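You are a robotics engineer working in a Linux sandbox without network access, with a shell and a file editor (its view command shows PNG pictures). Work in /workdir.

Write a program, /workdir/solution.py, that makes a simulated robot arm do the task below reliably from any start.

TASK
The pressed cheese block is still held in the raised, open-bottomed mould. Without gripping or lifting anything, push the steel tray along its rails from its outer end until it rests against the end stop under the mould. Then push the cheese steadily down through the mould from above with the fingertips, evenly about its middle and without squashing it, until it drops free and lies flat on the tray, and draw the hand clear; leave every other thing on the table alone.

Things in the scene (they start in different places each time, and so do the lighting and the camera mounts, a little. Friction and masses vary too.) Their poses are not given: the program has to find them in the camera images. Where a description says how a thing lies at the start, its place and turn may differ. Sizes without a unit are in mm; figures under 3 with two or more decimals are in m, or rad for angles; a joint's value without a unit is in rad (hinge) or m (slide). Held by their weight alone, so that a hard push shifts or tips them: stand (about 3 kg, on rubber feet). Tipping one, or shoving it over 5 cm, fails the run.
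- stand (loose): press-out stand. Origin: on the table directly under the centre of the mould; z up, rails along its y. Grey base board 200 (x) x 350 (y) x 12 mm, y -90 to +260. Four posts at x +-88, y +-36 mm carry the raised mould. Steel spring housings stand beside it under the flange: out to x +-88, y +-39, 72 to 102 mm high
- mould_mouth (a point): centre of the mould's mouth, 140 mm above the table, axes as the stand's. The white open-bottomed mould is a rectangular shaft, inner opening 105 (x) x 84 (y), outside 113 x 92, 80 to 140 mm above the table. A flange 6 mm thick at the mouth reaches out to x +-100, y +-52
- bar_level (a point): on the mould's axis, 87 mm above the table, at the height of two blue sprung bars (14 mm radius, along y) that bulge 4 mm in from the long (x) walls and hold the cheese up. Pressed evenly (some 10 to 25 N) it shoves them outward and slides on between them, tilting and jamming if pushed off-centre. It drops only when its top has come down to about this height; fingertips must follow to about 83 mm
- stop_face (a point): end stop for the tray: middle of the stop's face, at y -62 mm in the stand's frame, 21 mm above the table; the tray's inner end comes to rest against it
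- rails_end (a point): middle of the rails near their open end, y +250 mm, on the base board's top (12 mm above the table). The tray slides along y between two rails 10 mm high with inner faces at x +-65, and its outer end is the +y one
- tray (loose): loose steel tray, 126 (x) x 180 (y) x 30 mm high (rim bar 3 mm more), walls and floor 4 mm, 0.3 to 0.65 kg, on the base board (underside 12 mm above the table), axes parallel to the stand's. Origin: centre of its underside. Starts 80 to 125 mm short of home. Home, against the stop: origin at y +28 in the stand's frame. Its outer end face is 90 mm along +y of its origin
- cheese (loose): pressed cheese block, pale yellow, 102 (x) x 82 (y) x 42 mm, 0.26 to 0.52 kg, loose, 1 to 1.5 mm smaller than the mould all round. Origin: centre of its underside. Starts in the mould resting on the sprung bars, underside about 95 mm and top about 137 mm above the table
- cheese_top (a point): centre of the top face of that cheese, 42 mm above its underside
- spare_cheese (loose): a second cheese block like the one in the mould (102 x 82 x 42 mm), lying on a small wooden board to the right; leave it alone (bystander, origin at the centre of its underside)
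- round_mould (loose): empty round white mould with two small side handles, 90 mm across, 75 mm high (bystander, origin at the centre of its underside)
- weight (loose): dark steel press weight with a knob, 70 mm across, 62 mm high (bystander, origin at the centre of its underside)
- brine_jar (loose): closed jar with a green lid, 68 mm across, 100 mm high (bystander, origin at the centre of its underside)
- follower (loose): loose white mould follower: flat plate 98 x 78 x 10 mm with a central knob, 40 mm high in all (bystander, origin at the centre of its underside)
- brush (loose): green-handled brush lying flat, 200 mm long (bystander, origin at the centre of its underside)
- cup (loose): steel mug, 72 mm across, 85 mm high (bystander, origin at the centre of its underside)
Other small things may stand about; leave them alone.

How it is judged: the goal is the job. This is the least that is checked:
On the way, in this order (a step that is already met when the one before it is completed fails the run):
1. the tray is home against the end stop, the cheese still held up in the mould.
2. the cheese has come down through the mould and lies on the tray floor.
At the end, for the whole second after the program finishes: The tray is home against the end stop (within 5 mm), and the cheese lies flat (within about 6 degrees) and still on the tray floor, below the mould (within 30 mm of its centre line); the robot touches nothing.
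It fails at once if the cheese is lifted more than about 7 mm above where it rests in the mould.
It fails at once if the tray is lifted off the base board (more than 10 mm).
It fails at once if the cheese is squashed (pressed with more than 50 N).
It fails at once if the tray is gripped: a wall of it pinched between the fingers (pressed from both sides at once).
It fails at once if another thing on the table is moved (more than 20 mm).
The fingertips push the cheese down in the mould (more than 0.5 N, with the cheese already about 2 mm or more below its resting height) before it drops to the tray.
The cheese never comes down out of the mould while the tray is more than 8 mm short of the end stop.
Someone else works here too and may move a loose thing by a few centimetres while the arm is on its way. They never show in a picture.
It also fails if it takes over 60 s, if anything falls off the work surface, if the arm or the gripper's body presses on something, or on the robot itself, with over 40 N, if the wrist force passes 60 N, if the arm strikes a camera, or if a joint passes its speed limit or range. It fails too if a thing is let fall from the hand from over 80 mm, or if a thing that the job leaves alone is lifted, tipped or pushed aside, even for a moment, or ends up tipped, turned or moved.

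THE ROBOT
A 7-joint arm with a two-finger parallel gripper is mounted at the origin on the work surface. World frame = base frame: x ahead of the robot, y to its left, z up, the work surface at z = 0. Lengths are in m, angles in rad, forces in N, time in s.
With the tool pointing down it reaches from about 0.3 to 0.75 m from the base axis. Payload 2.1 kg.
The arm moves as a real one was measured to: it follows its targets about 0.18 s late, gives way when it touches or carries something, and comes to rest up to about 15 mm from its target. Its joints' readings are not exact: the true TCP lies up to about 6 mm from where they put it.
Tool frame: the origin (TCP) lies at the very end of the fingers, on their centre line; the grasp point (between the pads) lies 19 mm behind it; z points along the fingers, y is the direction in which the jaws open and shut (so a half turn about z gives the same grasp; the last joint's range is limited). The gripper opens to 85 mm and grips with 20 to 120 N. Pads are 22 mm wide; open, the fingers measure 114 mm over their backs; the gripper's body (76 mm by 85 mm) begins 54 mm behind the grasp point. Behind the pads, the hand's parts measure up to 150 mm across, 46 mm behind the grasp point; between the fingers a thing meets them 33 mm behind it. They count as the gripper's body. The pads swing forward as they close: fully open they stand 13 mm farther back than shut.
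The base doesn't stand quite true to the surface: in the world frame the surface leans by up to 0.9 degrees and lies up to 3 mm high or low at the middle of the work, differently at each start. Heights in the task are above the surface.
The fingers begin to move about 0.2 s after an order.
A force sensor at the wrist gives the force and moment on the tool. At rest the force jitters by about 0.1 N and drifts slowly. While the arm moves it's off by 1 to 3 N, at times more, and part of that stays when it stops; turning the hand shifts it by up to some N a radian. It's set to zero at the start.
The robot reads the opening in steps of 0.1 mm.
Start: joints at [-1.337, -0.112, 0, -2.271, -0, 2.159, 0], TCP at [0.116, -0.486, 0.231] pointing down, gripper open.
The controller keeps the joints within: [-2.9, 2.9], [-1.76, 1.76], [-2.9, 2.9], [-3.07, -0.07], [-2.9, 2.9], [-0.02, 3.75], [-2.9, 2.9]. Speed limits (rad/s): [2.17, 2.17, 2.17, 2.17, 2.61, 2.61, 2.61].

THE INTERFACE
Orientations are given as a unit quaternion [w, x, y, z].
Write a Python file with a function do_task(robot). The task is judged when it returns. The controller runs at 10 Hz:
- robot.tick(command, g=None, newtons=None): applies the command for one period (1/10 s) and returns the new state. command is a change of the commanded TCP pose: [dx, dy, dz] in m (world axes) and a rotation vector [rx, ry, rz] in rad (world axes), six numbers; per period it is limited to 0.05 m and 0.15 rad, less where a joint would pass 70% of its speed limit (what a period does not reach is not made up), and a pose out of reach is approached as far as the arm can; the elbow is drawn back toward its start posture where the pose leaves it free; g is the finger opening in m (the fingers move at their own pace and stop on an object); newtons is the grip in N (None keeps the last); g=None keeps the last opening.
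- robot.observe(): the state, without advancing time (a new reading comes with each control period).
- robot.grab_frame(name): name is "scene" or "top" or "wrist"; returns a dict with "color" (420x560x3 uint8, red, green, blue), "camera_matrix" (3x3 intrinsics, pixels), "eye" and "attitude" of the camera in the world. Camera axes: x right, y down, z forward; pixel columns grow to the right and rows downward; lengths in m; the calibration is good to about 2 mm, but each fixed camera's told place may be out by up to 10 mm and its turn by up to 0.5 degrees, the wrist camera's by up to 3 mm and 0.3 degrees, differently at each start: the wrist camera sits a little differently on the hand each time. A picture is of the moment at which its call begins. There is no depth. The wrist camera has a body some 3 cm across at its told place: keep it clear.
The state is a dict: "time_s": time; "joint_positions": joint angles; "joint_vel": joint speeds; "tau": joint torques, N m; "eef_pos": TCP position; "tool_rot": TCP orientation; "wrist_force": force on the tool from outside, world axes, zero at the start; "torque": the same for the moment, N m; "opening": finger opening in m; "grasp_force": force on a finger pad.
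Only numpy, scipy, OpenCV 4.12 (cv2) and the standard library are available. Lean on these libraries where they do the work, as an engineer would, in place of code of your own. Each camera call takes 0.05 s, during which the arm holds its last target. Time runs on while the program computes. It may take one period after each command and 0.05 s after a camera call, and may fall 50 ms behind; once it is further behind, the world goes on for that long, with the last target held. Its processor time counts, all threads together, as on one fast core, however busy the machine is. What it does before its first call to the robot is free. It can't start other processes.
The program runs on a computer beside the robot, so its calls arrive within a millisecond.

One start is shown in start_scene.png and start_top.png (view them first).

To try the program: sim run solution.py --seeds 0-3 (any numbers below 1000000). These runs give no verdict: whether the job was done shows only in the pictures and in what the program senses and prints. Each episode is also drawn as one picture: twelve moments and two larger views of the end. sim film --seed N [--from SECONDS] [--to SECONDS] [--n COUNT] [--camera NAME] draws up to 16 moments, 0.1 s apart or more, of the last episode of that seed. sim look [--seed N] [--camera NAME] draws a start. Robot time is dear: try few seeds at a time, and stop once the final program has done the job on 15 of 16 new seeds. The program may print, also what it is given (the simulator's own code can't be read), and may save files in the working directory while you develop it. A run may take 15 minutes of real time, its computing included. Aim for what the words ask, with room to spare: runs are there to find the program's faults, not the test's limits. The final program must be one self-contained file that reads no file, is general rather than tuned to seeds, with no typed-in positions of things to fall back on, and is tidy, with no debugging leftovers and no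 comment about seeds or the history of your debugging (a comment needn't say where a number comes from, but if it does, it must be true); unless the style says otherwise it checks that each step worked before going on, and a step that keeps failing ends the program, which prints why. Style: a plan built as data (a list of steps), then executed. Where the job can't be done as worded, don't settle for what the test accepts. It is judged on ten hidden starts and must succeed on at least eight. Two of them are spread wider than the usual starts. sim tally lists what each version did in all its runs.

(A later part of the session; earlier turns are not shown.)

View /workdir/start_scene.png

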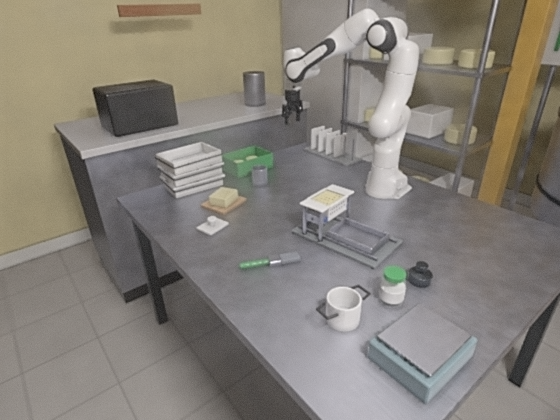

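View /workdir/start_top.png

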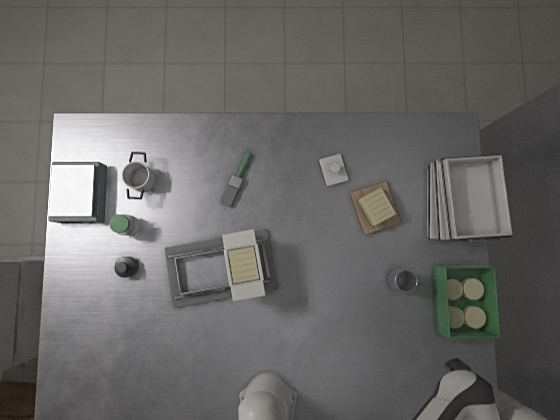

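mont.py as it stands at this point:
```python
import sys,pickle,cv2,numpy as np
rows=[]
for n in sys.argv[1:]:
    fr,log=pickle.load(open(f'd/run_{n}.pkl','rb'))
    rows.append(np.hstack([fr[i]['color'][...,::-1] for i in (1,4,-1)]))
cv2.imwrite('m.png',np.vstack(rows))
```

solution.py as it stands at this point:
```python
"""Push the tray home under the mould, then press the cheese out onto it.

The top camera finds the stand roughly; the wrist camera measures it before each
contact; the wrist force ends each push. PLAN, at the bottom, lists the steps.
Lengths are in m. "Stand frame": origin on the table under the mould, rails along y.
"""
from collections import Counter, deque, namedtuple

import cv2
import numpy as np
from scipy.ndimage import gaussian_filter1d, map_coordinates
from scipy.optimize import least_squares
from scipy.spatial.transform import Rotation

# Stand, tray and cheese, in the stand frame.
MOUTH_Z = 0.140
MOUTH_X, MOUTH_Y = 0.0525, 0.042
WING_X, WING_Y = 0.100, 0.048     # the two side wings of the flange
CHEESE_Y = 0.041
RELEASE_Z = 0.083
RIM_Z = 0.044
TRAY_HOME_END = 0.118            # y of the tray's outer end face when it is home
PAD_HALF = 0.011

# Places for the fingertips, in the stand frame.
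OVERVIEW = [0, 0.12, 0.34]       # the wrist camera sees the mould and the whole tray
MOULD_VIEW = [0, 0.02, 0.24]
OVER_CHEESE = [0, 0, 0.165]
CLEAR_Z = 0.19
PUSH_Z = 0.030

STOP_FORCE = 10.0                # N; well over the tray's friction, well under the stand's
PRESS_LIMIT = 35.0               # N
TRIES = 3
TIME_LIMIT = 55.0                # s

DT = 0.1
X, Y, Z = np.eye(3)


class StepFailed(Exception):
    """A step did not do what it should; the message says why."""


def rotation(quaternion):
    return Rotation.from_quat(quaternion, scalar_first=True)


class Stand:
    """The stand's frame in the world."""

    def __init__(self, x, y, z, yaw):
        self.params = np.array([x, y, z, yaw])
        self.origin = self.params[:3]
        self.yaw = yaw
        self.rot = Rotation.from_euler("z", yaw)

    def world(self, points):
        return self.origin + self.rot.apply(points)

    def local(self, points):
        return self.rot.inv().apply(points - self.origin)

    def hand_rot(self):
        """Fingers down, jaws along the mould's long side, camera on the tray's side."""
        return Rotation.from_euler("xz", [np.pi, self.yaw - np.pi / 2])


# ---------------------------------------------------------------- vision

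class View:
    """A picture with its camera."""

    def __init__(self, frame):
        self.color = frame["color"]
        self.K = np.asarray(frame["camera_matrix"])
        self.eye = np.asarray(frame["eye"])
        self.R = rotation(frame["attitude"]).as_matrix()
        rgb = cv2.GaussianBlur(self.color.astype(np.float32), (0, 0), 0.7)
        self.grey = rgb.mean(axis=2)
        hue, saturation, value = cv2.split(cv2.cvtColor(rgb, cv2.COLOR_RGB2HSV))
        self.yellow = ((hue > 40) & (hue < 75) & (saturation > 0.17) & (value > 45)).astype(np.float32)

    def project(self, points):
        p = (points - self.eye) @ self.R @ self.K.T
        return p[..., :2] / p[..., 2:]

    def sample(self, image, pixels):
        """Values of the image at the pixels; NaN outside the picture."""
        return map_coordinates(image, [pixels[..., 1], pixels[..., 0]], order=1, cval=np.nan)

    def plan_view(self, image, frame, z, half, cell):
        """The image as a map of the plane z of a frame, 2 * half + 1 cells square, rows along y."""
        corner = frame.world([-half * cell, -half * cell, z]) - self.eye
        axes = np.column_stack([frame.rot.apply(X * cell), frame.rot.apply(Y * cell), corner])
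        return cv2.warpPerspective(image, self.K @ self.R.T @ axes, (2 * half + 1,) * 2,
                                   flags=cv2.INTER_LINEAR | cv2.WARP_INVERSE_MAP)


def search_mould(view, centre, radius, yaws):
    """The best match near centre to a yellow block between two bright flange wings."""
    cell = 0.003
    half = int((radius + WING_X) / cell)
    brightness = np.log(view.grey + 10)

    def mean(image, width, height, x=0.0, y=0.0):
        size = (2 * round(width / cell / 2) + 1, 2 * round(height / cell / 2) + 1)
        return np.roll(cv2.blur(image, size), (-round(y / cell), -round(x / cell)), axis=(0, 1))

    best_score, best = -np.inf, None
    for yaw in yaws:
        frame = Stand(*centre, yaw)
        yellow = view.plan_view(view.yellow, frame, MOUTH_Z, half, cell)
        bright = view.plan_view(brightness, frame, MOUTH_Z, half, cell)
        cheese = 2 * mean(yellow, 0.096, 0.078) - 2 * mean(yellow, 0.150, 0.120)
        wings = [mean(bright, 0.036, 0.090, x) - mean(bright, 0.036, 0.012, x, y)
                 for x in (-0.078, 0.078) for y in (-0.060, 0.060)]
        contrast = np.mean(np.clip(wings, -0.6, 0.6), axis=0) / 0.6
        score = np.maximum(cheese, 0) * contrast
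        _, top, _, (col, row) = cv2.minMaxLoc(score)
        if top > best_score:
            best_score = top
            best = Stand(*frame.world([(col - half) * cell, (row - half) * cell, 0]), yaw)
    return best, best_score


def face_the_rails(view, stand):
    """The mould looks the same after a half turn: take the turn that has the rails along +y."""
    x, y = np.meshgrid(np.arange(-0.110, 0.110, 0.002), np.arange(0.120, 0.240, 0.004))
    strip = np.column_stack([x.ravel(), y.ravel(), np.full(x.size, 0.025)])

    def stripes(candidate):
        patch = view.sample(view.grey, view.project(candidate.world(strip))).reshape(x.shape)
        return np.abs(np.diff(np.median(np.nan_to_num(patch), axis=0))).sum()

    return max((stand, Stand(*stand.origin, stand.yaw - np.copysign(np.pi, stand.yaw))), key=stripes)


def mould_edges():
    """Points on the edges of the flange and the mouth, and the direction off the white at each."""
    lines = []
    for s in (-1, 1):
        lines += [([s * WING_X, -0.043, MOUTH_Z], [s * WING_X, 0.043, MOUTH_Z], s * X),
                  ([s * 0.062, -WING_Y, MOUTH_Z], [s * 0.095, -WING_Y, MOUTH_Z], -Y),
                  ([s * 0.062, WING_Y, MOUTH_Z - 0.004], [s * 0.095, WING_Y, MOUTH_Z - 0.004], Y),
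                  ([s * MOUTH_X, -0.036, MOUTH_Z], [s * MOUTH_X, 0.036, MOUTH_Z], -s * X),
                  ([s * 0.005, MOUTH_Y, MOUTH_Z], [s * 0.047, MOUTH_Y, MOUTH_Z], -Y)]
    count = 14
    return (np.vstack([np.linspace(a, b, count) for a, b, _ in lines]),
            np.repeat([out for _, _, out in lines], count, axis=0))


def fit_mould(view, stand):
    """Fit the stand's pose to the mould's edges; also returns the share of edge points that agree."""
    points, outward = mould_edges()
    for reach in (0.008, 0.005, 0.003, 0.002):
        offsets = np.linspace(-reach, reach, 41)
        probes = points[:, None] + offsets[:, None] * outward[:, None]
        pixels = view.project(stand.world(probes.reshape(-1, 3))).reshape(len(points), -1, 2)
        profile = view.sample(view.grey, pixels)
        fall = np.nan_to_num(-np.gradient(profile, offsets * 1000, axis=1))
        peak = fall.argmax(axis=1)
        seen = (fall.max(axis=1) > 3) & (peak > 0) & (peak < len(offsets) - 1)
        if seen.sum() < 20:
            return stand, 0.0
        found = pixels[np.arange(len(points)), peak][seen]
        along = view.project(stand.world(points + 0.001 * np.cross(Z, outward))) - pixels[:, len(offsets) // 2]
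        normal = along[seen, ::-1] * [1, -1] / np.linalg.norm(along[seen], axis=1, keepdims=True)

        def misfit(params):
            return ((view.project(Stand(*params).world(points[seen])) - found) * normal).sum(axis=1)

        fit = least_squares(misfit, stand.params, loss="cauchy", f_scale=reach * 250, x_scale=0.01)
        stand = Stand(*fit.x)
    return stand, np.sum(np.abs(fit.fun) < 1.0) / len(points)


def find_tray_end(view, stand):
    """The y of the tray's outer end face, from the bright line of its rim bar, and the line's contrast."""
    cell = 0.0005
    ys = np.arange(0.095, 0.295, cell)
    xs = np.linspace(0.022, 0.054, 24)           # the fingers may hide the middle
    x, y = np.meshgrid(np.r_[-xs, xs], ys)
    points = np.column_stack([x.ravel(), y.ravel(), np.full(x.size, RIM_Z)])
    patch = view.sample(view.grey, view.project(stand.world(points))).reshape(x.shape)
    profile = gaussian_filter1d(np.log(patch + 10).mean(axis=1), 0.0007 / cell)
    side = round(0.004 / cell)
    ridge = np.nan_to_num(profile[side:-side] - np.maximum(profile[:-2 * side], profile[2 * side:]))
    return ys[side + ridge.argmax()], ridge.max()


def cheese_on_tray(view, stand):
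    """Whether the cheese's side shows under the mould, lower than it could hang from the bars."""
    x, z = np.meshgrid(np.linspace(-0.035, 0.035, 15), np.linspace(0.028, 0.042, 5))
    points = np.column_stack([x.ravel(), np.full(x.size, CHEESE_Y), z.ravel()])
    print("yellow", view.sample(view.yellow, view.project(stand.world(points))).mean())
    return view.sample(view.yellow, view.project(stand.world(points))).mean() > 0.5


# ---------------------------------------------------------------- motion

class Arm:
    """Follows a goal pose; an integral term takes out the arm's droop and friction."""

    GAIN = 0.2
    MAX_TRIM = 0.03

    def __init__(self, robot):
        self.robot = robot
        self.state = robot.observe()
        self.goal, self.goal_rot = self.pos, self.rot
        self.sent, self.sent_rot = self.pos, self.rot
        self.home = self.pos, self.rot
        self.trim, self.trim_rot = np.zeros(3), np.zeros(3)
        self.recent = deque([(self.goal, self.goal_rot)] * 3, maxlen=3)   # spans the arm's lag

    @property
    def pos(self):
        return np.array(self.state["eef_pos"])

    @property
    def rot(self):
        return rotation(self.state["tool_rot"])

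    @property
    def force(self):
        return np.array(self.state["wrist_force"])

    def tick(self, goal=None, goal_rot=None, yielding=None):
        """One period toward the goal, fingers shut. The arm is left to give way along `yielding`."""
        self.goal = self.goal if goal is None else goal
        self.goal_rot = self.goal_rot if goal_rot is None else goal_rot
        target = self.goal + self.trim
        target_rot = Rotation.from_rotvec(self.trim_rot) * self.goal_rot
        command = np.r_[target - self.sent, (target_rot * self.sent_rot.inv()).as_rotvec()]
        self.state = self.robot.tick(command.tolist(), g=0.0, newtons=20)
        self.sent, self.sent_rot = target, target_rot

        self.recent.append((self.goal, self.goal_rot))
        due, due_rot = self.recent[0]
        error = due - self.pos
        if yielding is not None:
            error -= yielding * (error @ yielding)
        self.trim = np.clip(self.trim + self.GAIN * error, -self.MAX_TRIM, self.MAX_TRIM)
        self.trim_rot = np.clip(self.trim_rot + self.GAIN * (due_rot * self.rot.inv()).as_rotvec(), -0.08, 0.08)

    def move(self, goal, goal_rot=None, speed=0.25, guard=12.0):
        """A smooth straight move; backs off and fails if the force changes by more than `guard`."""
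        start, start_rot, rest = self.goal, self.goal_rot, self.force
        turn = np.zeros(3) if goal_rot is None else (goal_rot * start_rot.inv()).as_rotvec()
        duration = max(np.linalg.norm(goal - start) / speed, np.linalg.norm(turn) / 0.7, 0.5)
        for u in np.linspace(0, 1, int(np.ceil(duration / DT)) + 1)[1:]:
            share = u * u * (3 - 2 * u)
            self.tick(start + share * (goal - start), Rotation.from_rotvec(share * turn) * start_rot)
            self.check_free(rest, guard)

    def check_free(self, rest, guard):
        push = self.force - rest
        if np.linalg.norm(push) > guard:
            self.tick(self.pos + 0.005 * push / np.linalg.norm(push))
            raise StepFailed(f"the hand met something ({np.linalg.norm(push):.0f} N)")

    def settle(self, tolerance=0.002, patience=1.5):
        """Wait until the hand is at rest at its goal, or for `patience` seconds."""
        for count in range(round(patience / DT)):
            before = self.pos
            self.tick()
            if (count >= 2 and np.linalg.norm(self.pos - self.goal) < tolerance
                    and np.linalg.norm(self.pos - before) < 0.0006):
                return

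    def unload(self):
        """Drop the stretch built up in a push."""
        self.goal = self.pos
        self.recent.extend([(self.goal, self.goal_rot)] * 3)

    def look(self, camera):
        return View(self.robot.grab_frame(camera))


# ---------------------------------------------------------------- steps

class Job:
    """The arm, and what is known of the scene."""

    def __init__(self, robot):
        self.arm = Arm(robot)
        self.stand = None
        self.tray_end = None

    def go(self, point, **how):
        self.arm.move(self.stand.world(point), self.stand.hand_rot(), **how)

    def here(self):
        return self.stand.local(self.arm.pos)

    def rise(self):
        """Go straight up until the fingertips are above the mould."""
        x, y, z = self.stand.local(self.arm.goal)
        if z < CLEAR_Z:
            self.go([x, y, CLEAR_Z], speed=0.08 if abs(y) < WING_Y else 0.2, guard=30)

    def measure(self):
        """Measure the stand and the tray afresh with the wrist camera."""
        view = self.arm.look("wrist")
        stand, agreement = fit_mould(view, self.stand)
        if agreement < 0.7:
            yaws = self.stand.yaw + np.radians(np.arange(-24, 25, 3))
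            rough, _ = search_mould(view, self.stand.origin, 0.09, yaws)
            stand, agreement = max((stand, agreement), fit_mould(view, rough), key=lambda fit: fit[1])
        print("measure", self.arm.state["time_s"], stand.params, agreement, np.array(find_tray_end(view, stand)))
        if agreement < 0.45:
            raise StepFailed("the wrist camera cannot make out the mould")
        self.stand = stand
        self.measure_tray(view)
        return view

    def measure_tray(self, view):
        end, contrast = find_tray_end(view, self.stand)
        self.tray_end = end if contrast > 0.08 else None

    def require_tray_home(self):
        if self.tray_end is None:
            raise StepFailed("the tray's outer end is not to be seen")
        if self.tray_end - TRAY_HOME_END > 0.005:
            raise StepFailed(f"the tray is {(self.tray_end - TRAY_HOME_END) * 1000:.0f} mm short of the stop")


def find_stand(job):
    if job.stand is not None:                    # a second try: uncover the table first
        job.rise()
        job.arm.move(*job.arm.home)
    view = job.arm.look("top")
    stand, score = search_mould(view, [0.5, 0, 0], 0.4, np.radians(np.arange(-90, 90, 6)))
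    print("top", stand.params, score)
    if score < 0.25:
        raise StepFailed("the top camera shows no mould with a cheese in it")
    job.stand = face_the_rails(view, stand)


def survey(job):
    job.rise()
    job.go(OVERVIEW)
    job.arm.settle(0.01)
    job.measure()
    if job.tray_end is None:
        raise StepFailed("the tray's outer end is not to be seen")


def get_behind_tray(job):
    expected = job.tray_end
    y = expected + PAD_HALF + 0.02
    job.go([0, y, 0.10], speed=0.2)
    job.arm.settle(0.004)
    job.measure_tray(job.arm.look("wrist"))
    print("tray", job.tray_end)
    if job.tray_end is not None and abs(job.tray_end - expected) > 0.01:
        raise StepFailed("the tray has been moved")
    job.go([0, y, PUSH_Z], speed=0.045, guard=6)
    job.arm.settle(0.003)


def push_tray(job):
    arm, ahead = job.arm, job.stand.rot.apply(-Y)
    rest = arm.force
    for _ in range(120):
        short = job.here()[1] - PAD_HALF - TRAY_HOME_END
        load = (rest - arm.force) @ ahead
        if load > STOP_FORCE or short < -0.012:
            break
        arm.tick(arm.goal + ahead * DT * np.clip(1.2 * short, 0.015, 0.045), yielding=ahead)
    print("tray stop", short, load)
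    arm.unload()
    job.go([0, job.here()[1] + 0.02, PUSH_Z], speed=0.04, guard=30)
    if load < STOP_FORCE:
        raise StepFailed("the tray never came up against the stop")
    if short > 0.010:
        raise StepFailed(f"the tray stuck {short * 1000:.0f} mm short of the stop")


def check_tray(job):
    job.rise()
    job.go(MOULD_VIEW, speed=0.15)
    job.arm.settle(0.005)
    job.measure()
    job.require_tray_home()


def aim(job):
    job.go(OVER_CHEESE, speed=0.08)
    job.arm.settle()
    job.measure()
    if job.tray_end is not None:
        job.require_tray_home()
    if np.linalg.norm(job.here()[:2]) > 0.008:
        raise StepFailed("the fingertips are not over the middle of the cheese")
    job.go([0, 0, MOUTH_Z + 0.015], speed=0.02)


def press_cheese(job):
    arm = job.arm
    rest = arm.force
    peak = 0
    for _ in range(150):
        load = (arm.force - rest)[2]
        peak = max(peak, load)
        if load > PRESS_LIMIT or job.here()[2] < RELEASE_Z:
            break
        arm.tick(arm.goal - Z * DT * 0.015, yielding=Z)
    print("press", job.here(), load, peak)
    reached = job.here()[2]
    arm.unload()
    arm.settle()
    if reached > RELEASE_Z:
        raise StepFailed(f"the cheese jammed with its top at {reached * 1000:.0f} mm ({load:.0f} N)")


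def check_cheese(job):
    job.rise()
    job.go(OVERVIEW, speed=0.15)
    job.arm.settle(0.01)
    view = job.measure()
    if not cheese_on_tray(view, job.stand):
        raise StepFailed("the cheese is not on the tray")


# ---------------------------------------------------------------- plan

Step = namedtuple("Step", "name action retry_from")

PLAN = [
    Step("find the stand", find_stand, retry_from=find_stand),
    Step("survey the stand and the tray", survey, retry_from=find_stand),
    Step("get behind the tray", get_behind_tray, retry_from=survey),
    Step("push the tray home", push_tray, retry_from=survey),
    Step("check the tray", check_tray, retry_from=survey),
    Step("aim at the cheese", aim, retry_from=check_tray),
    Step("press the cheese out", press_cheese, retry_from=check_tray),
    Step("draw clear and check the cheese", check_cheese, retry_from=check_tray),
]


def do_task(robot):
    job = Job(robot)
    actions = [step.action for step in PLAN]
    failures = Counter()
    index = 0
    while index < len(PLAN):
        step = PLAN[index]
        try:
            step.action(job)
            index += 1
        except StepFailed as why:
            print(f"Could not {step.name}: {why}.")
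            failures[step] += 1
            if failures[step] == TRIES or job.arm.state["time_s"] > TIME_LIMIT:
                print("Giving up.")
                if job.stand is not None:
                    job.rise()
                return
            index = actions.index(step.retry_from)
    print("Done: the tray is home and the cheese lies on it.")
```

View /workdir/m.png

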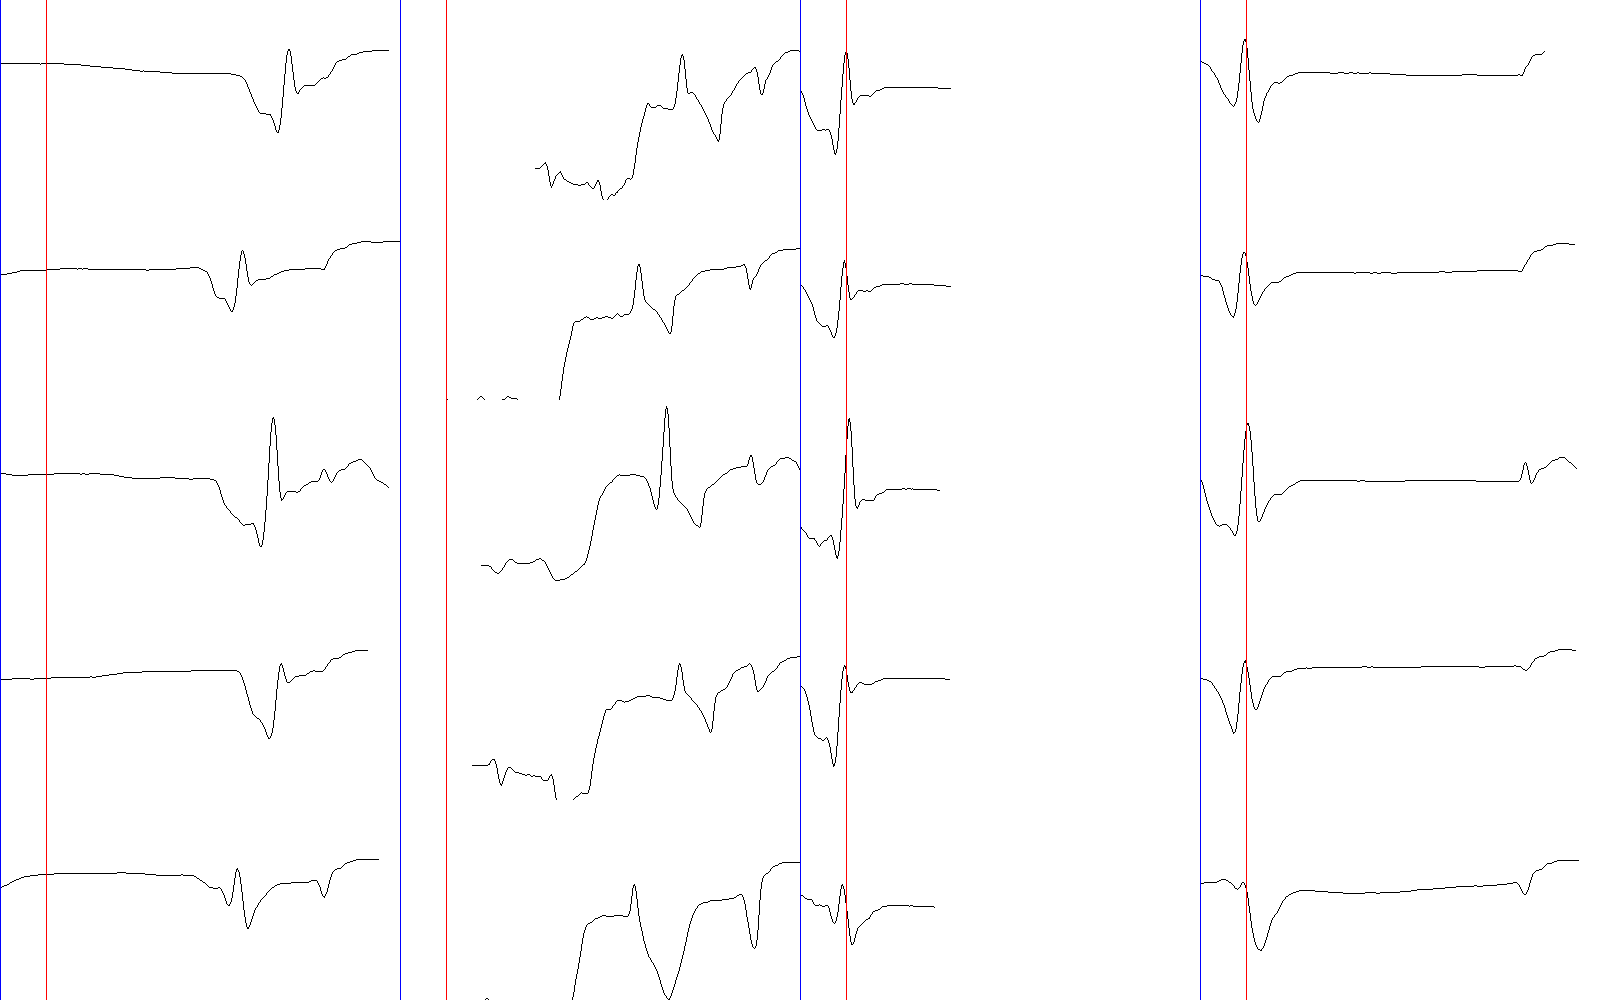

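```bash
cd /workdir; cat > solution.py <<'E'
"""Push the tray home under the mould, then press the cheese out onto it.

The top camera finds the stand roughly, the wrist camera measures it before each
contact, and the wrist force watches each push. PLAN, at the bottom, lists the steps.
Lengths are in m. The stand frame has its origin on the table under the mould and
the rails along +y.
"""
from collections import Counter, deque, namedtuple
from contextlib import suppress

import cv2
import numpy as np
from scipy.ndimage import gaussian_filter1d, map_coordinates
from scipy.optimize import least_squares
from scipy.spatial.transform import Rotation

# Shapes, in the stand frame.
MOUTH_X, MOUTH_Y, MOUTH_Z = 0.0525, 0.042, 0.140
WING_X, WING_Y = 0.100, 0.048    # the flange's two side wings
BAR_X, BAR_Z = 0.050, 0.090      # where the sprung bars show inside the empty mould
RELEASE_Z = 0.083                # the fingertips follow the cheese down to here
FALLEN_TOP_Z = 0.058             # top of the cheese when it lies on the tray
RAILS_END = 0.250
TRAY_HOME_END = 0.118            # y of the tray's outer end when it is home
RIM_Z = 0.044
PAD_HALF = 0.011

# Places for the fingertips, in the stand frame.
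OVERVIEW = [0, 0.12, 0.34]       # the wrist camera sees the mould and the whole tray
MOULD_VIEW = [0, 0.02, 0.24]     # it sees into the mould, and the tray's end at home
OVER_CHEESE = [0, 0, 0.165]
CLEAR_Z = 0.19
PUSH_Z = 0.030

STOP_FORCE = 10.0                # N; well over the tray's friction, too little to shift the stand
PRESS_LIMIT = 35.0               # N
PRESS_SPEED = 0.015              # m/s
TRIES = 3
TIME_LIMIT = 58.0                # s

DT = 0.1
X, Y, Z = np.eye(3)


class StepFailed(Exception):
    """A step did not do what it should; the message says why."""


def rotation(quaternion):
    return Rotation.from_quat(quaternion, scalar_first=True)


def grid(xs, ys, zs):
    """All combinations as points, indexed [x, y, z], with single-valued axes dropped."""
    return np.stack(np.meshgrid(xs, ys, zs, indexing="ij"), axis=-1).squeeze()


class Stand:
    """The stand's frame in the world."""

    def __init__(self, x, y, z, yaw):
        self.params = np.array([x, y, z, yaw])
        self.origin = self.params[:3]
        self.yaw = yaw
        self.axes = Rotation.from_euler("z", yaw).as_matrix()

    def world(self, points):
        return self.origin + np.asarray(points) @ self.axes.T

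    def local(self, points):
        return (points - self.origin) @ self.axes

    def hand_rot(self):
        """Fingers down, jaws along the mould's long side, camera on the tray's side."""
        return Rotation.from_euler("xz", [np.pi, self.yaw - np.pi / 2])


# ---------------------------------------------------------------- vision

class View:
    """A picture with its camera, white-balanced on the grey table."""

    def __init__(self, frame):
        self.K = np.asarray(frame["camera_matrix"])
        self.eye = np.asarray(frame["eye"])
        self.R = rotation(frame["attitude"]).as_matrix()
        rgb = cv2.GaussianBlur(frame["color"].astype(np.float32), (0, 0), 0.7)
        self.grey = rgb.mean(axis=2)
        cast = np.median((rgb[::4, ::4] + 1) / (self.grey[::4, ::4, None] + 1), axis=(0, 1))
        hue, saturation, value = cv2.split(cv2.cvtColor(rgb / cast, cv2.COLOR_RGB2HSV))
        coloured = (saturation > 0.12) & (value > 30)
        self.yellow = (coloured & (hue > 40) & (hue < 85)).astype(np.float32)
        self.blue = (coloured & (hue > 195) & (hue < 255)).astype(np.float32)

    def project(self, points):
        p = (points - self.eye) @ self.R @ self.K.T
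        return p[..., :2] / p[..., 2:]

    def sample(self, image, points):
        """Values of the image at world points; NaN outside the picture."""
        pixels = self.project(points)
        return map_coordinates(image, [pixels[..., 1], pixels[..., 0]], order=1, cval=np.nan)

    def plan_view(self, image, frame, z, half, cell):
        """The image as a map of a frame's plane at height z, 2 * half + 1 cells square."""
        corner = frame.world([-half * cell, -half * cell, z]) - self.eye
        plane = np.column_stack([frame.axes[:, :2] * cell, corner])
        return cv2.warpPerspective(image, self.K @ self.R.T @ plane, (2 * half + 1,) * 2,
                                   flags=cv2.INTER_LINEAR | cv2.WARP_INVERSE_MAP)


def ridge(profile, cell, side):
    """How far each value stands above its neighbours `side` away, chiefly the higher of them."""
    profile = gaussian_filter1d(profile, side / 5 / cell)
    shift = round(side / cell)
    padded = np.pad(profile, shift, constant_values=np.nan)
    left, right = padded[:-2 * shift], padded[2 * shift:]
    return np.nan_to_num(profile - 0.75 * np.maximum(left, right) - 0.25 * np.minimum(left, right))


def centre_on_fingers(view, tcp, tool_rot):
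    """Correct the wrist camera's sideways place from the dark seam between the shut pads."""
    cell = 0.0002
    ys = np.arange(-0.009, 0.009, cell)
    tool = tool_rot.as_matrix()
    pads = tcp + grid(-PAD_HALF, ys, np.linspace(-0.028, -0.016, 12)) @ tool.T
    seam = ridge(-np.log(view.sample(view.grey, pads) + 10).mean(axis=1), cell, 0.004)
    if seam.max() > 0.15:
        view.eye = view.eye - ys[seam.argmax()] * tool[:, 1]


def search_mould(view, centre, radius, yaws):
    """The best match near `centre` to a yellow block between two bright wings, and its score."""
    cell = 0.003
    half = int((radius + WING_X) / cell)
    brightness = np.log(view.grey + 10)

    def mean(image, width, height, x=0.0, y=0.0):
        size = (2 * round(width / cell / 2) + 1, 2 * round(height / cell / 2) + 1)
        return np.roll(cv2.blur(image, size), (-round(y / cell), -round(x / cell)), axis=(0, 1))

    matches = []
    for yaw in yaws:
        frame = Stand(*centre, yaw)
        yellow = view.plan_view(view.yellow, frame, MOUTH_Z, half, cell)
        bright = view.plan_view(brightness, frame, MOUTH_Z, half, cell)
        cheese = 2 * (mean(yellow, 0.096, 0.078) - mean(yellow, 0.150, 0.120))
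        wings = [mean(bright, 0.036, 0.090, x) - mean(bright, 0.036, 0.012, x, y)
                 for x in (-0.078, 0.078) for y in (-0.060, 0.060)]
        contrast = np.mean(np.clip(wings, -0.6, 0.6), axis=0) / 0.6
        _, score, _, (col, row) = cv2.minMaxLoc(np.maximum(cheese, 0) * contrast)
        matches.append((Stand(*frame.world([(col - half) * cell, (row - half) * cell, 0]), yaw), score))
    return max(matches, key=lambda match: match[1])


def face_the_rails(view, stand):
    """The mould looks the same after a half turn: take the turn that has the rails along +y."""
    strip = grid(np.arange(-0.110, 0.110, 0.002), np.arange(0.120, 0.240, 0.004), 0.025)

    def stripes(candidate):
        patch = np.nan_to_num(view.sample(view.grey, candidate.world(strip)))
        return np.abs(np.diff(np.median(patch, axis=1))).sum()

    return max(stand, Stand(*stand.origin, stand.yaw - np.copysign(np.pi, stand.yaw)), key=stripes)


def mould_edges():
    """Points on the edges of the wings and the mouth, and the direction off the white at each."""
    top, low = MOUTH_Z, MOUTH_Z - 0.004          # the camera sees the near side of the wings too
    lines = []
    for s in (-1, 1):
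        lines += [([s * WING_X, -0.043, top], [s * WING_X, 0.043, top], s * X),
                  ([s * 0.062, -WING_Y, top], [s * 0.095, -WING_Y, top], -Y),
                  ([s * 0.062, WING_Y, low], [s * 0.095, WING_Y, low], Y),
                  ([s * MOUTH_X, -0.036, top], [s * MOUTH_X, 0.036, top], -s * X),
                  ([s * 0.005, MOUTH_Y, top], [s * 0.047, MOUTH_Y, top], -Y)]
    count = 14
    return (np.vstack([np.linspace(a, b, count) for a, b, _ in lines]),
            np.repeat([out for _, _, out in lines], count, axis=0))


def fit_mould(view, stand):
    """Fit the stand's pose to the mould's edges; also returns the share of edge points that agree."""
    points, outward = mould_edges()
    on_wing = np.abs(points[:, 0]) > MOUTH_X     # glare can make the table brighter than a wing
    for reach in (0.008, 0.005, 0.003, 0.002):
        offsets = np.linspace(-reach, reach, 41)
        probes = stand.world(points[:, None] + offsets[:, None] * outward[:, None])
        fall = np.nan_to_num(-np.gradient(view.sample(view.grey, probes), offsets * 1000, axis=1))
        fall[on_wing] = np.maximum(fall[on_wing], -0.6 * fall[on_wing])
        peak = fall.argmax(axis=1)
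        seen = (fall.max(axis=1) > 3) & (peak > 0) & (peak < len(offsets) - 1)
        if seen.sum() < 20:
            return stand, 0.0
        edge = points[seen]
        found = view.project(probes[seen, peak[seen]])
        along = (view.project(stand.world(edge + 0.001 * np.cross(Z, outward[seen])))
                 - view.project(stand.world(edge)))
        normal = along[:, ::-1] * [1, -1] / np.linalg.norm(along, axis=1, keepdims=True)

        def misfit(params):
            return ((view.project(Stand(*params).world(edge)) - found) * normal).sum(axis=1)

        fit = least_squares(misfit, stand.params, loss="cauchy", f_scale=reach * 250, x_scale=0.01)
        stand = Stand(*fit.x)
    return stand, np.sum(np.abs(fit.fun) < 1.5) / len(points)


def find_tray_end(view, stand):
    """The y of the tray's outer end, from the bright line of its rim bar; None if it does not show."""
    cell = 0.0005
    xs = np.linspace(0.022, 0.054, 24)           # the fingers may hide the middle
    ys = np.arange(TRAY_HOME_END - 0.02, RAILS_END + 0.05, cell)
    patch = view.sample(view.grey, stand.world(grid(np.r_[-xs, xs], ys, RIM_Z)))
    line = ridge(np.log(patch + 10).mean(axis=0), cell, 0.004)
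    return ys[line.argmax()] if line.max() > 0.18 else None


def cheese_has_fallen(view, stand):
    """Whether both sprung bars show inside the mould, with the cheese seen below them."""
    ys = np.linspace(-0.030, 0.010, 15)
    bars = [view.sample(view.blue, stand.world(grid(x + np.linspace(-0.004, 0.004, 9), ys, BAR_Z)))
            for x in (-BAR_X, BAR_X)]
    below = grid(np.linspace(-0.035, 0.035, 15), np.linspace(-0.025, 0.0, 8), FALLEN_TOP_Z)
    return (all(bar.max(axis=0).mean() > 0.4 for bar in bars)
            and view.sample(view.yellow, stand.world(below)).mean() > 0.5)


# ---------------------------------------------------------------- motion

class Arm:
    """Follows a goal pose; an integral term (the trim) takes out the arm's droop and friction."""

    GAIN = 0.2
    MAX_TRIM, MAX_TRIM_TURN = 0.03, 0.08

    def __init__(self, robot):
        self.robot = robot
        self.state = robot.observe()
        self.home = self.pos, self.rot
        self.goal, self.goal_rot = self.home
        self.sent, self.sent_rot = self.home
        self.trim, self.trim_turn = np.zeros(3), np.zeros(3)
        self.recent = deque([self.home] * 3, maxlen=3)       # spans the arm's lag

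    @property
    def pos(self):
        return np.array(self.state["eef_pos"])

    @property
    def rot(self):
        return rotation(self.state["tool_rot"])

    @property
    def force(self):
        return np.array(self.state["wrist_force"])

    def tick(self, goal, goal_rot=None, yielding=None):
        """One period toward the goal, fingers shut. The arm is left to give way along `yielding`."""
        self.goal = goal
        self.goal_rot = self.goal_rot if goal_rot is None else goal_rot
        target = self.goal + self.trim
        target_rot = Rotation.from_rotvec(self.trim_turn) * self.goal_rot
        command = np.r_[target - self.sent, (target_rot * self.sent_rot.inv()).as_rotvec()]
        command /= max(1, np.linalg.norm(command[:3]) / 0.045, np.linalg.norm(command[3:]) / 0.14)
        self.state = self.robot.tick(command.tolist(), g=0.0, newtons=20)
        self.sent = self.sent + command[:3]
        self.sent_rot = Rotation.from_rotvec(command[3:]) * self.sent_rot

        self.recent.append((self.goal, self.goal_rot))
        due, due_rot = self.recent[0]
        error, turn_error = due - self.pos, (due_rot * self.rot.inv()).as_rotvec()
        if yielding is not None:
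            error -= yielding * (error @ yielding)
        self.trim = np.clip(self.trim + self.GAIN * error, -self.MAX_TRIM, self.MAX_TRIM)
        self.trim_turn = np.clip(self.trim_turn + self.GAIN * turn_error,
                                 -self.MAX_TRIM_TURN, self.MAX_TRIM_TURN)

    def move(self, goal, goal_rot, speed=0.22, guard=12.0):
        """A smooth straight move; stops and fails if the force changes by more than `guard`."""
        start, start_rot, rest = self.goal, self.goal_rot, self.force
        turn = (goal_rot * start_rot.inv()).as_rotvec()
        duration = max(np.linalg.norm(goal - start) / speed, np.linalg.norm(turn) / 0.7, 0.5)
        for u in np.linspace(0, 1, int(np.ceil(duration / DT)) + 1)[1:]:
            share = u * u * (3 - 2 * u)
            self.tick(start + share * (goal - start), Rotation.from_rotvec(share * turn) * start_rot)
            push = np.linalg.norm(self.force - rest)
            if push > guard:
                self.unload()
                raise StepFailed(f"the hand met something ({push:.0f} N)")

    def settle(self, tolerance, patience=1.5):
        """Wait until the hand is at rest at its goal, or for `patience` seconds."""
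        for count in range(round(patience / DT)):
            before = self.pos
            self.tick(self.goal)
            if (count >= 2 and np.linalg.norm(self.pos - self.goal) < tolerance
                    and np.linalg.norm(self.pos - before) < 0.0006):
                return

    def unload(self):
        """Stop pushing: make the hand's present place its goal."""
        self.recent.extend([(self.pos, self.goal_rot)] * 3)
        self.tick(self.pos)

    def look(self, camera):
        view = View(self.robot.grab_frame(camera))
        if camera == "wrist":
            centre_on_fingers(view, self.pos, self.rot)
        return view


# ---------------------------------------------------------------- steps

class Job:
    """The arm, and what is known of the scene."""

    def __init__(self, robot):
        self.arm = Arm(robot)
        self.stand = None
        self.tray_end = None

    def here(self):
        return self.stand.local(self.arm.pos)

    def go(self, point, **how):
        self.arm.move(self.stand.world(point), self.stand.hand_rot(), **how)

    def rise(self):
        """Go straight up until the fingertips are above the mould."""
        if self.stand is None:
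            return
        x, y, z = self.stand.local(self.arm.goal)
        if z < CLEAR_Z - 0.001:
            self.go([x, y, CLEAR_Z], speed=0.08 if abs(y) < WING_Y else 0.18, guard=30)

    def measure(self):
        """Measure the stand and the tray afresh with the wrist camera."""
        view = self.arm.look("wrist")
        stand, agreement = fit_mould(view, self.stand)
        if agreement < 0.75:
            yaws = self.stand.yaw + np.radians(np.arange(-24, 25, 3))
            rough, _ = search_mould(view, self.stand.origin, 0.09, yaws)
            stand, agreement = max((stand, agreement), fit_mould(view, rough), key=lambda fit: fit[1])
        if agreement < 0.5:
            raise StepFailed("the wrist camera cannot make out the mould")
        self.stand = stand
        self.tray_end = find_tray_end(view, stand)
        return view

    def require_tray_home(self):
        """Fail if the last picture belies the touch that found the tray at its stop."""
        if self.tray_end is not None and self.tray_end - TRAY_HOME_END > 0.005:
            raise StepFailed(f"the tray is {(self.tray_end - TRAY_HOME_END) * 1000:.0f} mm short of the stop")


def find_stand(job):
    if job.stand is not None:                    # on a retry the arm hides the table
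        job.rise()
        job.arm.move(*job.arm.home)
    view = job.arm.look("top")
    stand, score = search_mould(view, [0.5, 0, 0], 0.4, np.radians(np.arange(-90, 90, 6)))
    if score < 0.2:
        raise StepFailed("the top camera shows no mould with a cheese in it")
    job.stand = face_the_rails(view, stand)


def survey(job):
    job.rise()
    job.go(OVERVIEW)
    job.arm.settle(0.01)
    job.measure()


def get_behind_tray(job):
    free_from = max(RAILS_END, (job.tray_end or 0) + 0.01)
    y = free_from + PAD_HALF + 0.012
    job.go([0, y, 0.10], speed=0.2)
    job.arm.settle(0.004)
    tray_end = find_tray_end(job.arm.look("wrist"), job.stand)
    if tray_end is not None and tray_end > free_from + 0.003:
        raise StepFailed("the tray has been moved under the fingers")
    job.go([0, y, PUSH_Z], speed=0.045, guard=7)
    job.arm.settle(0.003)


def push_tray(job):
    arm, ahead = job.arm, -job.stand.axes[:, 1]
    rest = arm.force
    for _ in range(120):
        short = job.here()[1] - PAD_HALF - TRAY_HOME_END
        load = (rest - arm.force) @ ahead
        if load > STOP_FORCE or short < -0.012:
            break
        arm.tick(arm.goal + ahead * DT * np.clip(1.2 * short, 0.015, 0.045), yielding=ahead)
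    arm.unload()
    job.go([0, job.here()[1] + 0.02, PUSH_Z], speed=0.04, guard=30)
    if load < STOP_FORCE:
        raise StepFailed("the tray never came up against the stop")
    if short > 0.008:
        raise StepFailed(f"the tray stuck {short * 1000:.0f} mm short of the stop")


def check_tray(job):
    job.rise()
    job.go(MOULD_VIEW, speed=0.15)
    job.arm.settle(0.005)
    job.measure()
    job.require_tray_home()


def aim(job):
    job.go(OVER_CHEESE, speed=0.08)
    job.arm.settle(0.002)
    job.measure()
    job.require_tray_home()
    if np.linalg.norm(job.here()[:2]) > 0.008:
        raise StepFailed("the fingertips are not over the middle of the cheese")
    job.go([0, 0, MOUTH_Z + 0.015], speed=0.02)


def press_cheese(job):
    arm = job.arm
    rest = arm.force
    for _ in range(150):
        force = arm.force - rest
        load, height = force[2], job.here()[2]
        if load > PRESS_LIMIT or height < RELEASE_Z:
            break
        if load > 2:                             # give way sideways, so that both bars are loaded alike
            arm.trim[:2] += np.clip(0.0004 * force[:2], -0.001, 0.001)
        # The arm is a soft spring: keep no more stretch than the load needs, or it lunges at release.
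        lowest = height - 0.015 - max(load, 0) / 250
        z = max(job.stand.local(arm.goal)[2] - PRESS_SPEED * DT, lowest)
        arm.tick(job.stand.world([0, 0, z]), yielding=Z)
    arm.unload()
    arm.settle(0.005)
    if height > RELEASE_Z:
        raise StepFailed(f"the fingertips stalled {height * 1000:.0f} mm above the table, at {load:.0f} N")


def check_cheese(job):
    job.rise()
    job.go(MOULD_VIEW, speed=0.1)
    job.arm.settle(0.005)
    if not cheese_has_fallen(job.measure(), job.stand):
        raise StepFailed("the cheese is not seen lying under the mould")
    job.require_tray_home()


# ---------------------------------------------------------------- plan

Step = namedtuple("Step", "name action seconds retry_from")

PLAN = [
    Step("find the stand", find_stand, 3, retry_from=find_stand),
    Step("survey the stand and the tray", survey, 4, retry_from=find_stand),
    Step("get behind the tray", get_behind_tray, 5, retry_from=survey),
    Step("push the tray home", push_tray, 7, retry_from=survey),
    Step("check the tray", check_tray, 3, retry_from=survey),
    Step("aim at the cheese", aim, 3, retry_from=check_tray),
    Step("press the cheese out", press_cheese, 7, retry_from=check_tray),
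    Step("draw clear and check the cheese", check_cheese, 3, retry_from=check_tray),
]


def do_task(robot):
    job = Job(robot)
    actions = [step.action for step in PLAN]
    failures = Counter()
    index = 0
    while index < len(PLAN):
        step = PLAN[index]
        try:
            step.action(job)
            index += 1
        except StepFailed as why:
            print(f"Could not {step.name}: {why}.")
            failures[step] += 1
            index = actions.index(step.retry_from)
            finish = job.arm.state["time_s"] + sum(later.seconds for later in PLAN[index:])
            if failures[step] == TRIES or finish > TIME_LIMIT:
                print("Giving up: no tries or no time left.")
                with suppress(StepFailed):
                    job.rise()
                return
    print("Done: the tray is home and the cheese lies on it.")
E
cat > t5.py <<'E'
import sys,pickle,cv2,numpy as np,glob
from solution import *
np.set_printoptions(precision=4,suppress=True,linewidth=200)
for n in sys.argv[1:]:
    fr,log=pickle.load(open(f'd/run_{n}.pkl','rb')); print(n)
    v=View(fr[0]); s,sc=search_mould(v,[.5,0,0],.4,np.radians(np.arange(-90,90,6))); print(' top',face_the_rails(v,s).params,round(sc,2))
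    for i,f in enumerate(fr[1:],1):
        if f['n']!='wrist': continue
        v=View(f); e=v.eye; centre_on_fingers(v,f['s']['eef_pos'],rotation(f['s']['tool_rot'])); st=Stand(*f['stand']); d=st.axes[:,0]@(v.eye-e)*1e3
        if st.local(f['s']['eef_pos'])[2]<.12: print('  hover',find_tray_end(v,st)); continue
        s,q=fit_mould(v,st); r,sc=search_mould(v,st.origin+[.03,-.03,0],.09,st.yaw+.1+np.radians(np.arange(-24,25,3))); s2,q2=fit_mould(v,r)
        if q2>q: s=s2
        ys=np.linspace(-.03,.01,15)
        b=[v.sample(v.blue,s.world(grid(x+np.linspace(-.004,.004,9),ys,BAR_Z))).max(0).mean() for x in (-BAR_X,BAR_X)]
        y=v.sample(v.yellow,s.world(grid(np.linspace(-.035,.035,15),np.linspace(-.025,0,8),.058))).mean()
        print('  %d seam %.1f'%(i,d),s.params,'q %.2f search %.2f q %.2f'%(q,sc,q2),'tray %.4f'%(find_tray_end(v,s) or 0),'blue %.2f %.2f y %.2f'%(*b,y))
E
python3 t5.py 3458 43992 47329 29668 68250
```

```text
3458
 top [ 0.4275 -0.1533  0.     -0.2094] 1.08
  1 seam -0.6 [ 0.4191 -0.1571  0.0022 -0.255 ] q 0.99 search 0.49 q 0.99 tray 0.2390 blue 0.00 0.00 y 0.80
  hover 0.2360000000000001
  3 seam -0.2 [ 0.4209 -0.158   0.0024 -0.2583] q 0.94 search 0.91 q 0.95 tray 0.1175 blue 0.00 0.00 y 1.00
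  4 seam -0.4 [ 0.421  -0.1586  0.0032 -0.2575] q 0.87 search 0.84 q 0.91 tray 0.1180 blue 0.00 0.00 y 1.00
  5 seam -0.2 [ 0.4209 -0.1579  0.0032 -0.2569] q 0.96 search 0.40 q 0.12 tray 0.1175 blue 1.00 1.00 y 1.00
  6 seam -0.4 [ 0.4197 -0.157   0.0029 -0.2525] q 0.62 search 0.32 q 0.00 tray 0.1170 blue 0.93 0.93 y 0.00
43992
 top [0.441  0.0611 0.     0.2094] 1.07
  1 seam -5.0 [0.4385 0.0436 0.0025 0.2157] q 0.56 search 0.32 q 0.79 tray 0.2160 blue 0.00 0.00 y 0.37
  hover 0.21450000000000008
  3 seam 2.4 [0.447  0.0446 0.0027 0.2115] q 0.96 search 0.88 q 0.94 tray 0.1170 blue 0.00 0.00 y 1.00
  4 seam 2.8 [0.448  0.044  0.0031 0.2141] q 0.81 search 0.78 q 0.74 tray 0.1170 blue 0.00 0.00 y 0.99
  5 seam -5.0 [0.4385 0.0435 0.0025 0.2141] q 0.99 search 0.33 q 0.99 tray 0.1170 blue 1.00 1.00 y 0.96
47329
 top [ 0.5901 -0.1388  0.     -0.2094] 1.06
  1 seam 0.2 [ 0.5819 -0.1433 -0.0017 -0.2241] q 0.61 search 0.47 q 0.99 tray 0.2315 blue 0.00 0.00 y 0.78
  hover 0.2280000000000001
  3 seam 0.0 [ 0.583  -0.1451 -0.002  -0.2305] q 0.86 search 0.81 q 0.86 tray 0.1195 blue 0.00 0.00 y 1.00
  4 seam 0.0 [ 0.5831 -0.145  -0.0009 -0.2315] q 0.82 search 0.81 q 0.81 tray 0.1190 blue 0.00 0.00 y 1.00
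  5 seam 0.2 [ 0.5821 -0.1441 -0.0026 -0.2275] q 1.00 search 0.26 q 1.00 tray 0.1185 blue 1.00 1.00 y 0.96
29668
 top [ 0.5181 -0.0283  0.      0.1047] 1.0
  1 seam 0.2 [ 0.5171 -0.0223 -0.0003  0.0722] q 0.99 search 0.61 q 1.00 tray 0.2350 blue 0.00 0.00 y 0.98
  hover 0.2350000000000001
  3 seam 0.2 [ 0.5188 -0.0235 -0.0013  0.0715] q 0.90 search 0.85 q 0.91 tray 0.1170 blue 0.00 0.00 y 1.00
  4 seam 0.4 [ 0.52   -0.024  -0.0014  0.0749] q 0.63 search 0.79 q 0.57 tray 0.1170 blue 0.00 0.00 y 1.00
  5 seam 0.4 [ 0.5173 -0.0236 -0.0024  0.0717] q 0.96 search 0.30 q 0.96 tray 0.1175 blue 1.00 1.00 y 0.90
68250
 top [ 0.5641  0.0355  0.     -0.1047] 1.07
  1 seam 0.6 [ 0.5711  0.0348  0.0004 -0.0617] q 0.75 search 0.40 q 0.75 tray 0.2135 blue 0.00 0.00 y 0.64
  hover 0.21200000000000008
  3 seam 0.6 [ 0.5729  0.0346  0.002  -0.07  ] q 0.92 search 0.59 q 0.93 tray 0.1160 blue 0.00 0.00 y 1.00
  4 seam 0.6 [ 0.5732  0.0343  0.002  -0.0736] q 0.76 search 0.68 q 0.78 tray 0.1160 blue 0.00 0.00 y 1.00
  5 seam 0.6 [ 0.5715  0.0343 -0.     -0.0657] q 0.79 search 0.24 q 0.79 tray 0.1170 blue 0.79 1.00 y 0.74
  6 seam 0.6 [ 0.573   0.0348  0.0026 -0.0684] q 0.91 search 0.23 q 0.89 tray 0.1160 blue 1.00 1.00 y 1.00
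  7 seam 0.6 [ 0.573   0.0346  0.0019 -0.0688] q 0.74 search 0.31 q 0.22 tray 0.1160 blue 1.00 1.00 y 1.00
  8 seam 0.6 [ 0.5714  0.0345  0.0009 -0.0639] q 0.75 search 0.24 q 0.77 tray 0.0000 blue 0.75 1.00 y 0.74
  9 seam 0.6 [ 0.5729  0.0347  0.0023 -0.0695] q 0.91 search 0.22 q 0.91 tray 0.1160 blue 1.00 1.00 y 1.00
  10 seam 0.6 [ 0.5732  0.0344  0.0025 -0.0628] q 0.64 search 0.31 q 0.26 tray 0.1160 blue 1.00 1.00 y 1.00
  11 seam 0.6 [ 0.5715  0.0343  0.0003 -0.0616] q 0.74 search 0.24 q 0.75 tray 0.0000 blue 0.79 1.00 y 0.74
```

```bash
cd /workdir; python3 - <<'E'
s=open('solution.py').read()
a=s.index("def ridge("); b=s.index("def search_mould")
s=s[:a]+'''def centre_on_fingers(view, tcp, tool_rot):
    """Correct the wrist camera's sideways place from the shut fingers: dark, pad, seam, pad, dark."""
    tool = tool_rot.as_matrix()
    shifts = np.arange(-0.005, 0.005, 0.0002)

    def shade(y):
        points = tcp + grid(-PAD_HALF, shifts + y, np.linspace(-0.028, -0.016, 12)) @ tool.T
        return gaussian_filter1d(np.log(view.sample(view.grey, points) + 10).mean(axis=1), 4)

    pads = np.minimum(shade(-0.004), shade(0.004))
    match = pads - (2 * shade(0) + shade(-0.0085) + shade(0.0085)) / 4
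    if match.max() > 0.15:
        view.eye = view.eye - shifts[match.argmax()] * tool[:, 1]


'''+s[b:]
s=s.replace('''    line = ridge(np.log(patch + 10).mean(axis=0), cell, 0.004)
    return ys[line.argmax()] if line.max() > 0.18 else None''','''    profile = gaussian_filter1d(np.log(patch + 10).mean(axis=0), 1.5)
    side = round(0.004 / cell)
    darker, brighter = np.sort([profile[:-2 * side], profile[2 * side:]], axis=0)
    ridge = np.nan_to_num(profile[side:-side] - 0.75 * brighter - 0.25 * darker)
    return ys[side + ridge.argmax()] if ridge.max() > 0.18 else None''')
s=s.replace('''        def misfit(params):
            return ((view.project(Stand(*params).world(edge)) - found) * normal).sum(axis=1)

        fit = least_squares(misfit, stand.params, loss="cauchy", f_scale=reach * 250, x_scale=0.01)''','''        mm_per_pixel = 1000 * np.linalg.norm(probes.mean(axis=(0, 1)) - view.eye) / view.K[0, 0]

        def misfit(params):
            return ((view.project(Stand(*params).world(edge)) - found) * normal).sum(axis=1) * mm_per_pixel

        fit = least_squares(misfit, stand.params, loss="cauchy", f_scale=reach * 300, x_scale=0.01)''').replace("keepdims=True)\n\n        mm_per","keepdims=True)\n        mm_per")
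s=s.replace("np.abs(fit.fun) < 1.5","np.abs(fit.fun) < 1.3")
s=s.replace("OVERVIEW = [0, 0.12, 0.34]       # the wrist camera sees the mould and the whole tray","OVERVIEW = [0, 0.02, 0.32]       # the wrist camera sees the mould with room all round")
a=s.index("    free_from = max("); b=s.index("    job.go([0, y, PUSH_Z], speed=0.045")
s=s[:a]+'''    gap = PAD_HALF + 0.012
    y = RAILS_END + gap
    job.go([0, y, 0.20], speed=0.2)
    job.go([0, y, 0.10], speed=0.12)
    job.arm.settle(0.004)
    tray_end = find_tray_end(job.arm.look("wrist"), job.stand)
    if tray_end is not None and tray_end > RAILS_END:
        y = tray_end + gap
        job.go([0, y, 0.10])
'''+s[b:]
s=s.replace("    job.go([0, y, 0.20], speed=0.2)\n    job.go([0, y, 0.10], speed=0.12)\n","    job.go([0, y, 0.10], speed=0.17)\n")
s=s.replace("survey the stand and the tray","measure the stand")
open('solution.py','w').write(s)
E
python3 t5.py 3458 43992 47329 29668 68250
cat >> tail.py <<'E'
_fit=fit_mould; _m=Job.measure; _q=[]
def fit_mould(v,s):
    r=_fit(v,s); _q.append(round(float(r[1]),2)); return r
def _mm(j):
    _q.clear(); old=j.stand; v=_m(j); print(' t%.1f'%j.arm.state['time_s'],j.stand.params,'moved %.1f'%(1e3*np.linalg.norm((old.origin-j.stand.origin)[:2])),_q,j.tray_end and round(j.tray_end,4)); return v
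Job.measure=_mm
E
```

```text
3458
 top [ 0.4275 -0.1533  0.     -0.2094] 1.08
  1 seam -0.4 [ 0.4193 -0.1571  0.0022 -0.2548] q 0.96 search 0.48 q 0.96 tray 0.2390 blue 0.00 0.00 y 0.80
  hover 0.2360000000000001
  3 seam 0.0 [ 0.4211 -0.1579  0.0025 -0.2581] q 1.00 search 0.91 q 1.00 tray 0.1175 blue 0.00 0.00 y 1.00
  4 seam -0.4 [ 0.4211 -0.1585  0.0032 -0.2579] q 1.00 search 0.84 q 1.00 tray 0.1175 blue 0.00 0.00 y 1.00
  5 seam 0.0 [ 0.4211 -0.1579  0.0032 -0.2572] q 0.99 search 0.39 q 0.11 tray 0.1175 blue 1.00 1.00 y 1.00
  6 seam -0.4 [ 0.4197 -0.1571  0.0029 -0.2525] q 0.64 search 0.32 q 0.00 tray 0.1170 blue 0.93 0.93 y 0.00
43992
 top [0.441  0.0611 0.     0.2094] 1.07
  1 seam 2.6 [0.4459 0.045  0.0022 0.2158] q 0.54 search 0.32 q 0.78 tray 0.2160 blue 0.00 0.00 y 0.37
  hover 0.21450000000000008
  3 seam 2.6 [0.4472 0.0447 0.0026 0.2118] q 1.00 search 0.88 q 1.00 tray 0.1170 blue 0.00 0.00 y 1.00
  4 seam 2.8 [0.4479 0.0441 0.0029 0.2132] q 1.00 search 0.78 q 1.00 tray 0.1170 blue 0.00 0.00 y 0.99
  5 seam 2.6 [0.4459 0.0451 0.0025 0.2141] q 0.99 search 0.33 q 0.99 tray 0.1170 blue 1.00 1.00 y 0.96
47329
 top [ 0.5901 -0.1388  0.     -0.2094] 1.06
  1 seam 0.0 [ 0.5817 -0.1433 -0.0017 -0.2241] q 0.57 search 0.47 q 0.97 tray 0.2315 blue 0.00 0.00 y 0.78
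  hover 0.2280000000000001
  3 seam 0.0 [ 0.583  -0.145  -0.0018 -0.2294] q 0.90 search 0.81 q 0.89 tray 0.1190 blue 0.00 0.00 y 1.00
  4 seam 0.0 [ 0.5831 -0.1449 -0.0009 -0.23  ] q 0.90 search 0.81 q 0.90 tray 0.1190 blue 0.00 0.00 y 1.00
  5 seam 0.2 [ 0.5821 -0.144  -0.0026 -0.2272] q 1.00 search 0.26 q 1.00 tray 0.1185 blue 1.00 1.00 y 0.96
29668
 top [ 0.5181 -0.0283  0.      0.1047] 1.0
  1 seam 0.4 [ 0.5173 -0.0224 -0.0004  0.0724] q 0.98 search 0.61 q 0.98 tray 0.2350 blue 0.00 0.00 y 0.98
  hover 0.2345000000000001
  3 seam 0.4 [ 0.519  -0.0233 -0.0014  0.0753] q 0.99 search 0.85 q 0.99 tray 0.1165 blue 0.00 0.00 y 1.00
  4 seam 0.6 [ 0.5201 -0.0239 -0.0013  0.0733] q 0.89 search 0.79 q 0.88 tray 0.1170 blue 0.00 0.00 y 1.00
  5 seam 0.4 [ 0.5173 -0.0234 -0.0022  0.0723] q 0.89 search 0.30 q 0.90 tray 0.1175 blue 1.00 1.00 y 0.91
68250
 top [ 0.5641  0.0355  0.     -0.1047] 1.07
  1 seam 0.6 [ 0.5711  0.0348  0.0003 -0.0619] q 0.71 search 0.40 q 0.70 tray 0.2135 blue 0.00 0.00 y 0.64
  hover 0.21200000000000008
  3 seam 0.6 [ 0.5728  0.0345  0.0019 -0.0697] q 0.99 search 0.59 q 0.98 tray 0.1160 blue 0.00 0.00 y 1.00
  4 seam 0.6 [ 0.5731  0.0344  0.002  -0.0704] q 0.94 search 0.68 q 0.94 tray 0.1160 blue 0.00 0.00 y 1.00
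  5 seam 0.6 [ 0.5716  0.0346  0.0009 -0.0665] q 0.76 search 0.24 q 0.75 tray 0.1165 blue 0.78 1.00 y 0.74
  6 seam 0.8 [ 0.5731  0.0347  0.0023 -0.0683] q 0.99 search 0.23 q 0.97 tray 0.1160 blue 1.00 1.00 y 1.00
  7 seam 0.6 [ 0.5732  0.0345  0.0021 -0.0689] q 0.94 search 0.31 q 0.32 tray 0.1160 blue 1.00 1.00 y 1.00
  8 seam 0.6 [ 0.5714  0.0345  0.001  -0.0643] q 0.74 search 0.24 q 0.73 tray 0.0000 blue 0.74 1.00 y 0.74
  9 seam 0.8 [ 0.5731  0.0346  0.0023 -0.0696] q 0.96 search 0.22 q 0.96 tray 0.1160 blue 1.00 1.00 y 1.00
  10 seam 0.6 [ 0.5732  0.0344  0.0021 -0.0692] q 0.94 search 0.31 q 0.34 tray 0.1160 blue 1.00 1.00 y 1.00
  11 seam 0.6 [ 0.5714  0.0343  0.0003 -0.0608] q 0.71 search 0.24 q 0.74 tray 0.0000 blue 0.79 1.00 y 0.74
```

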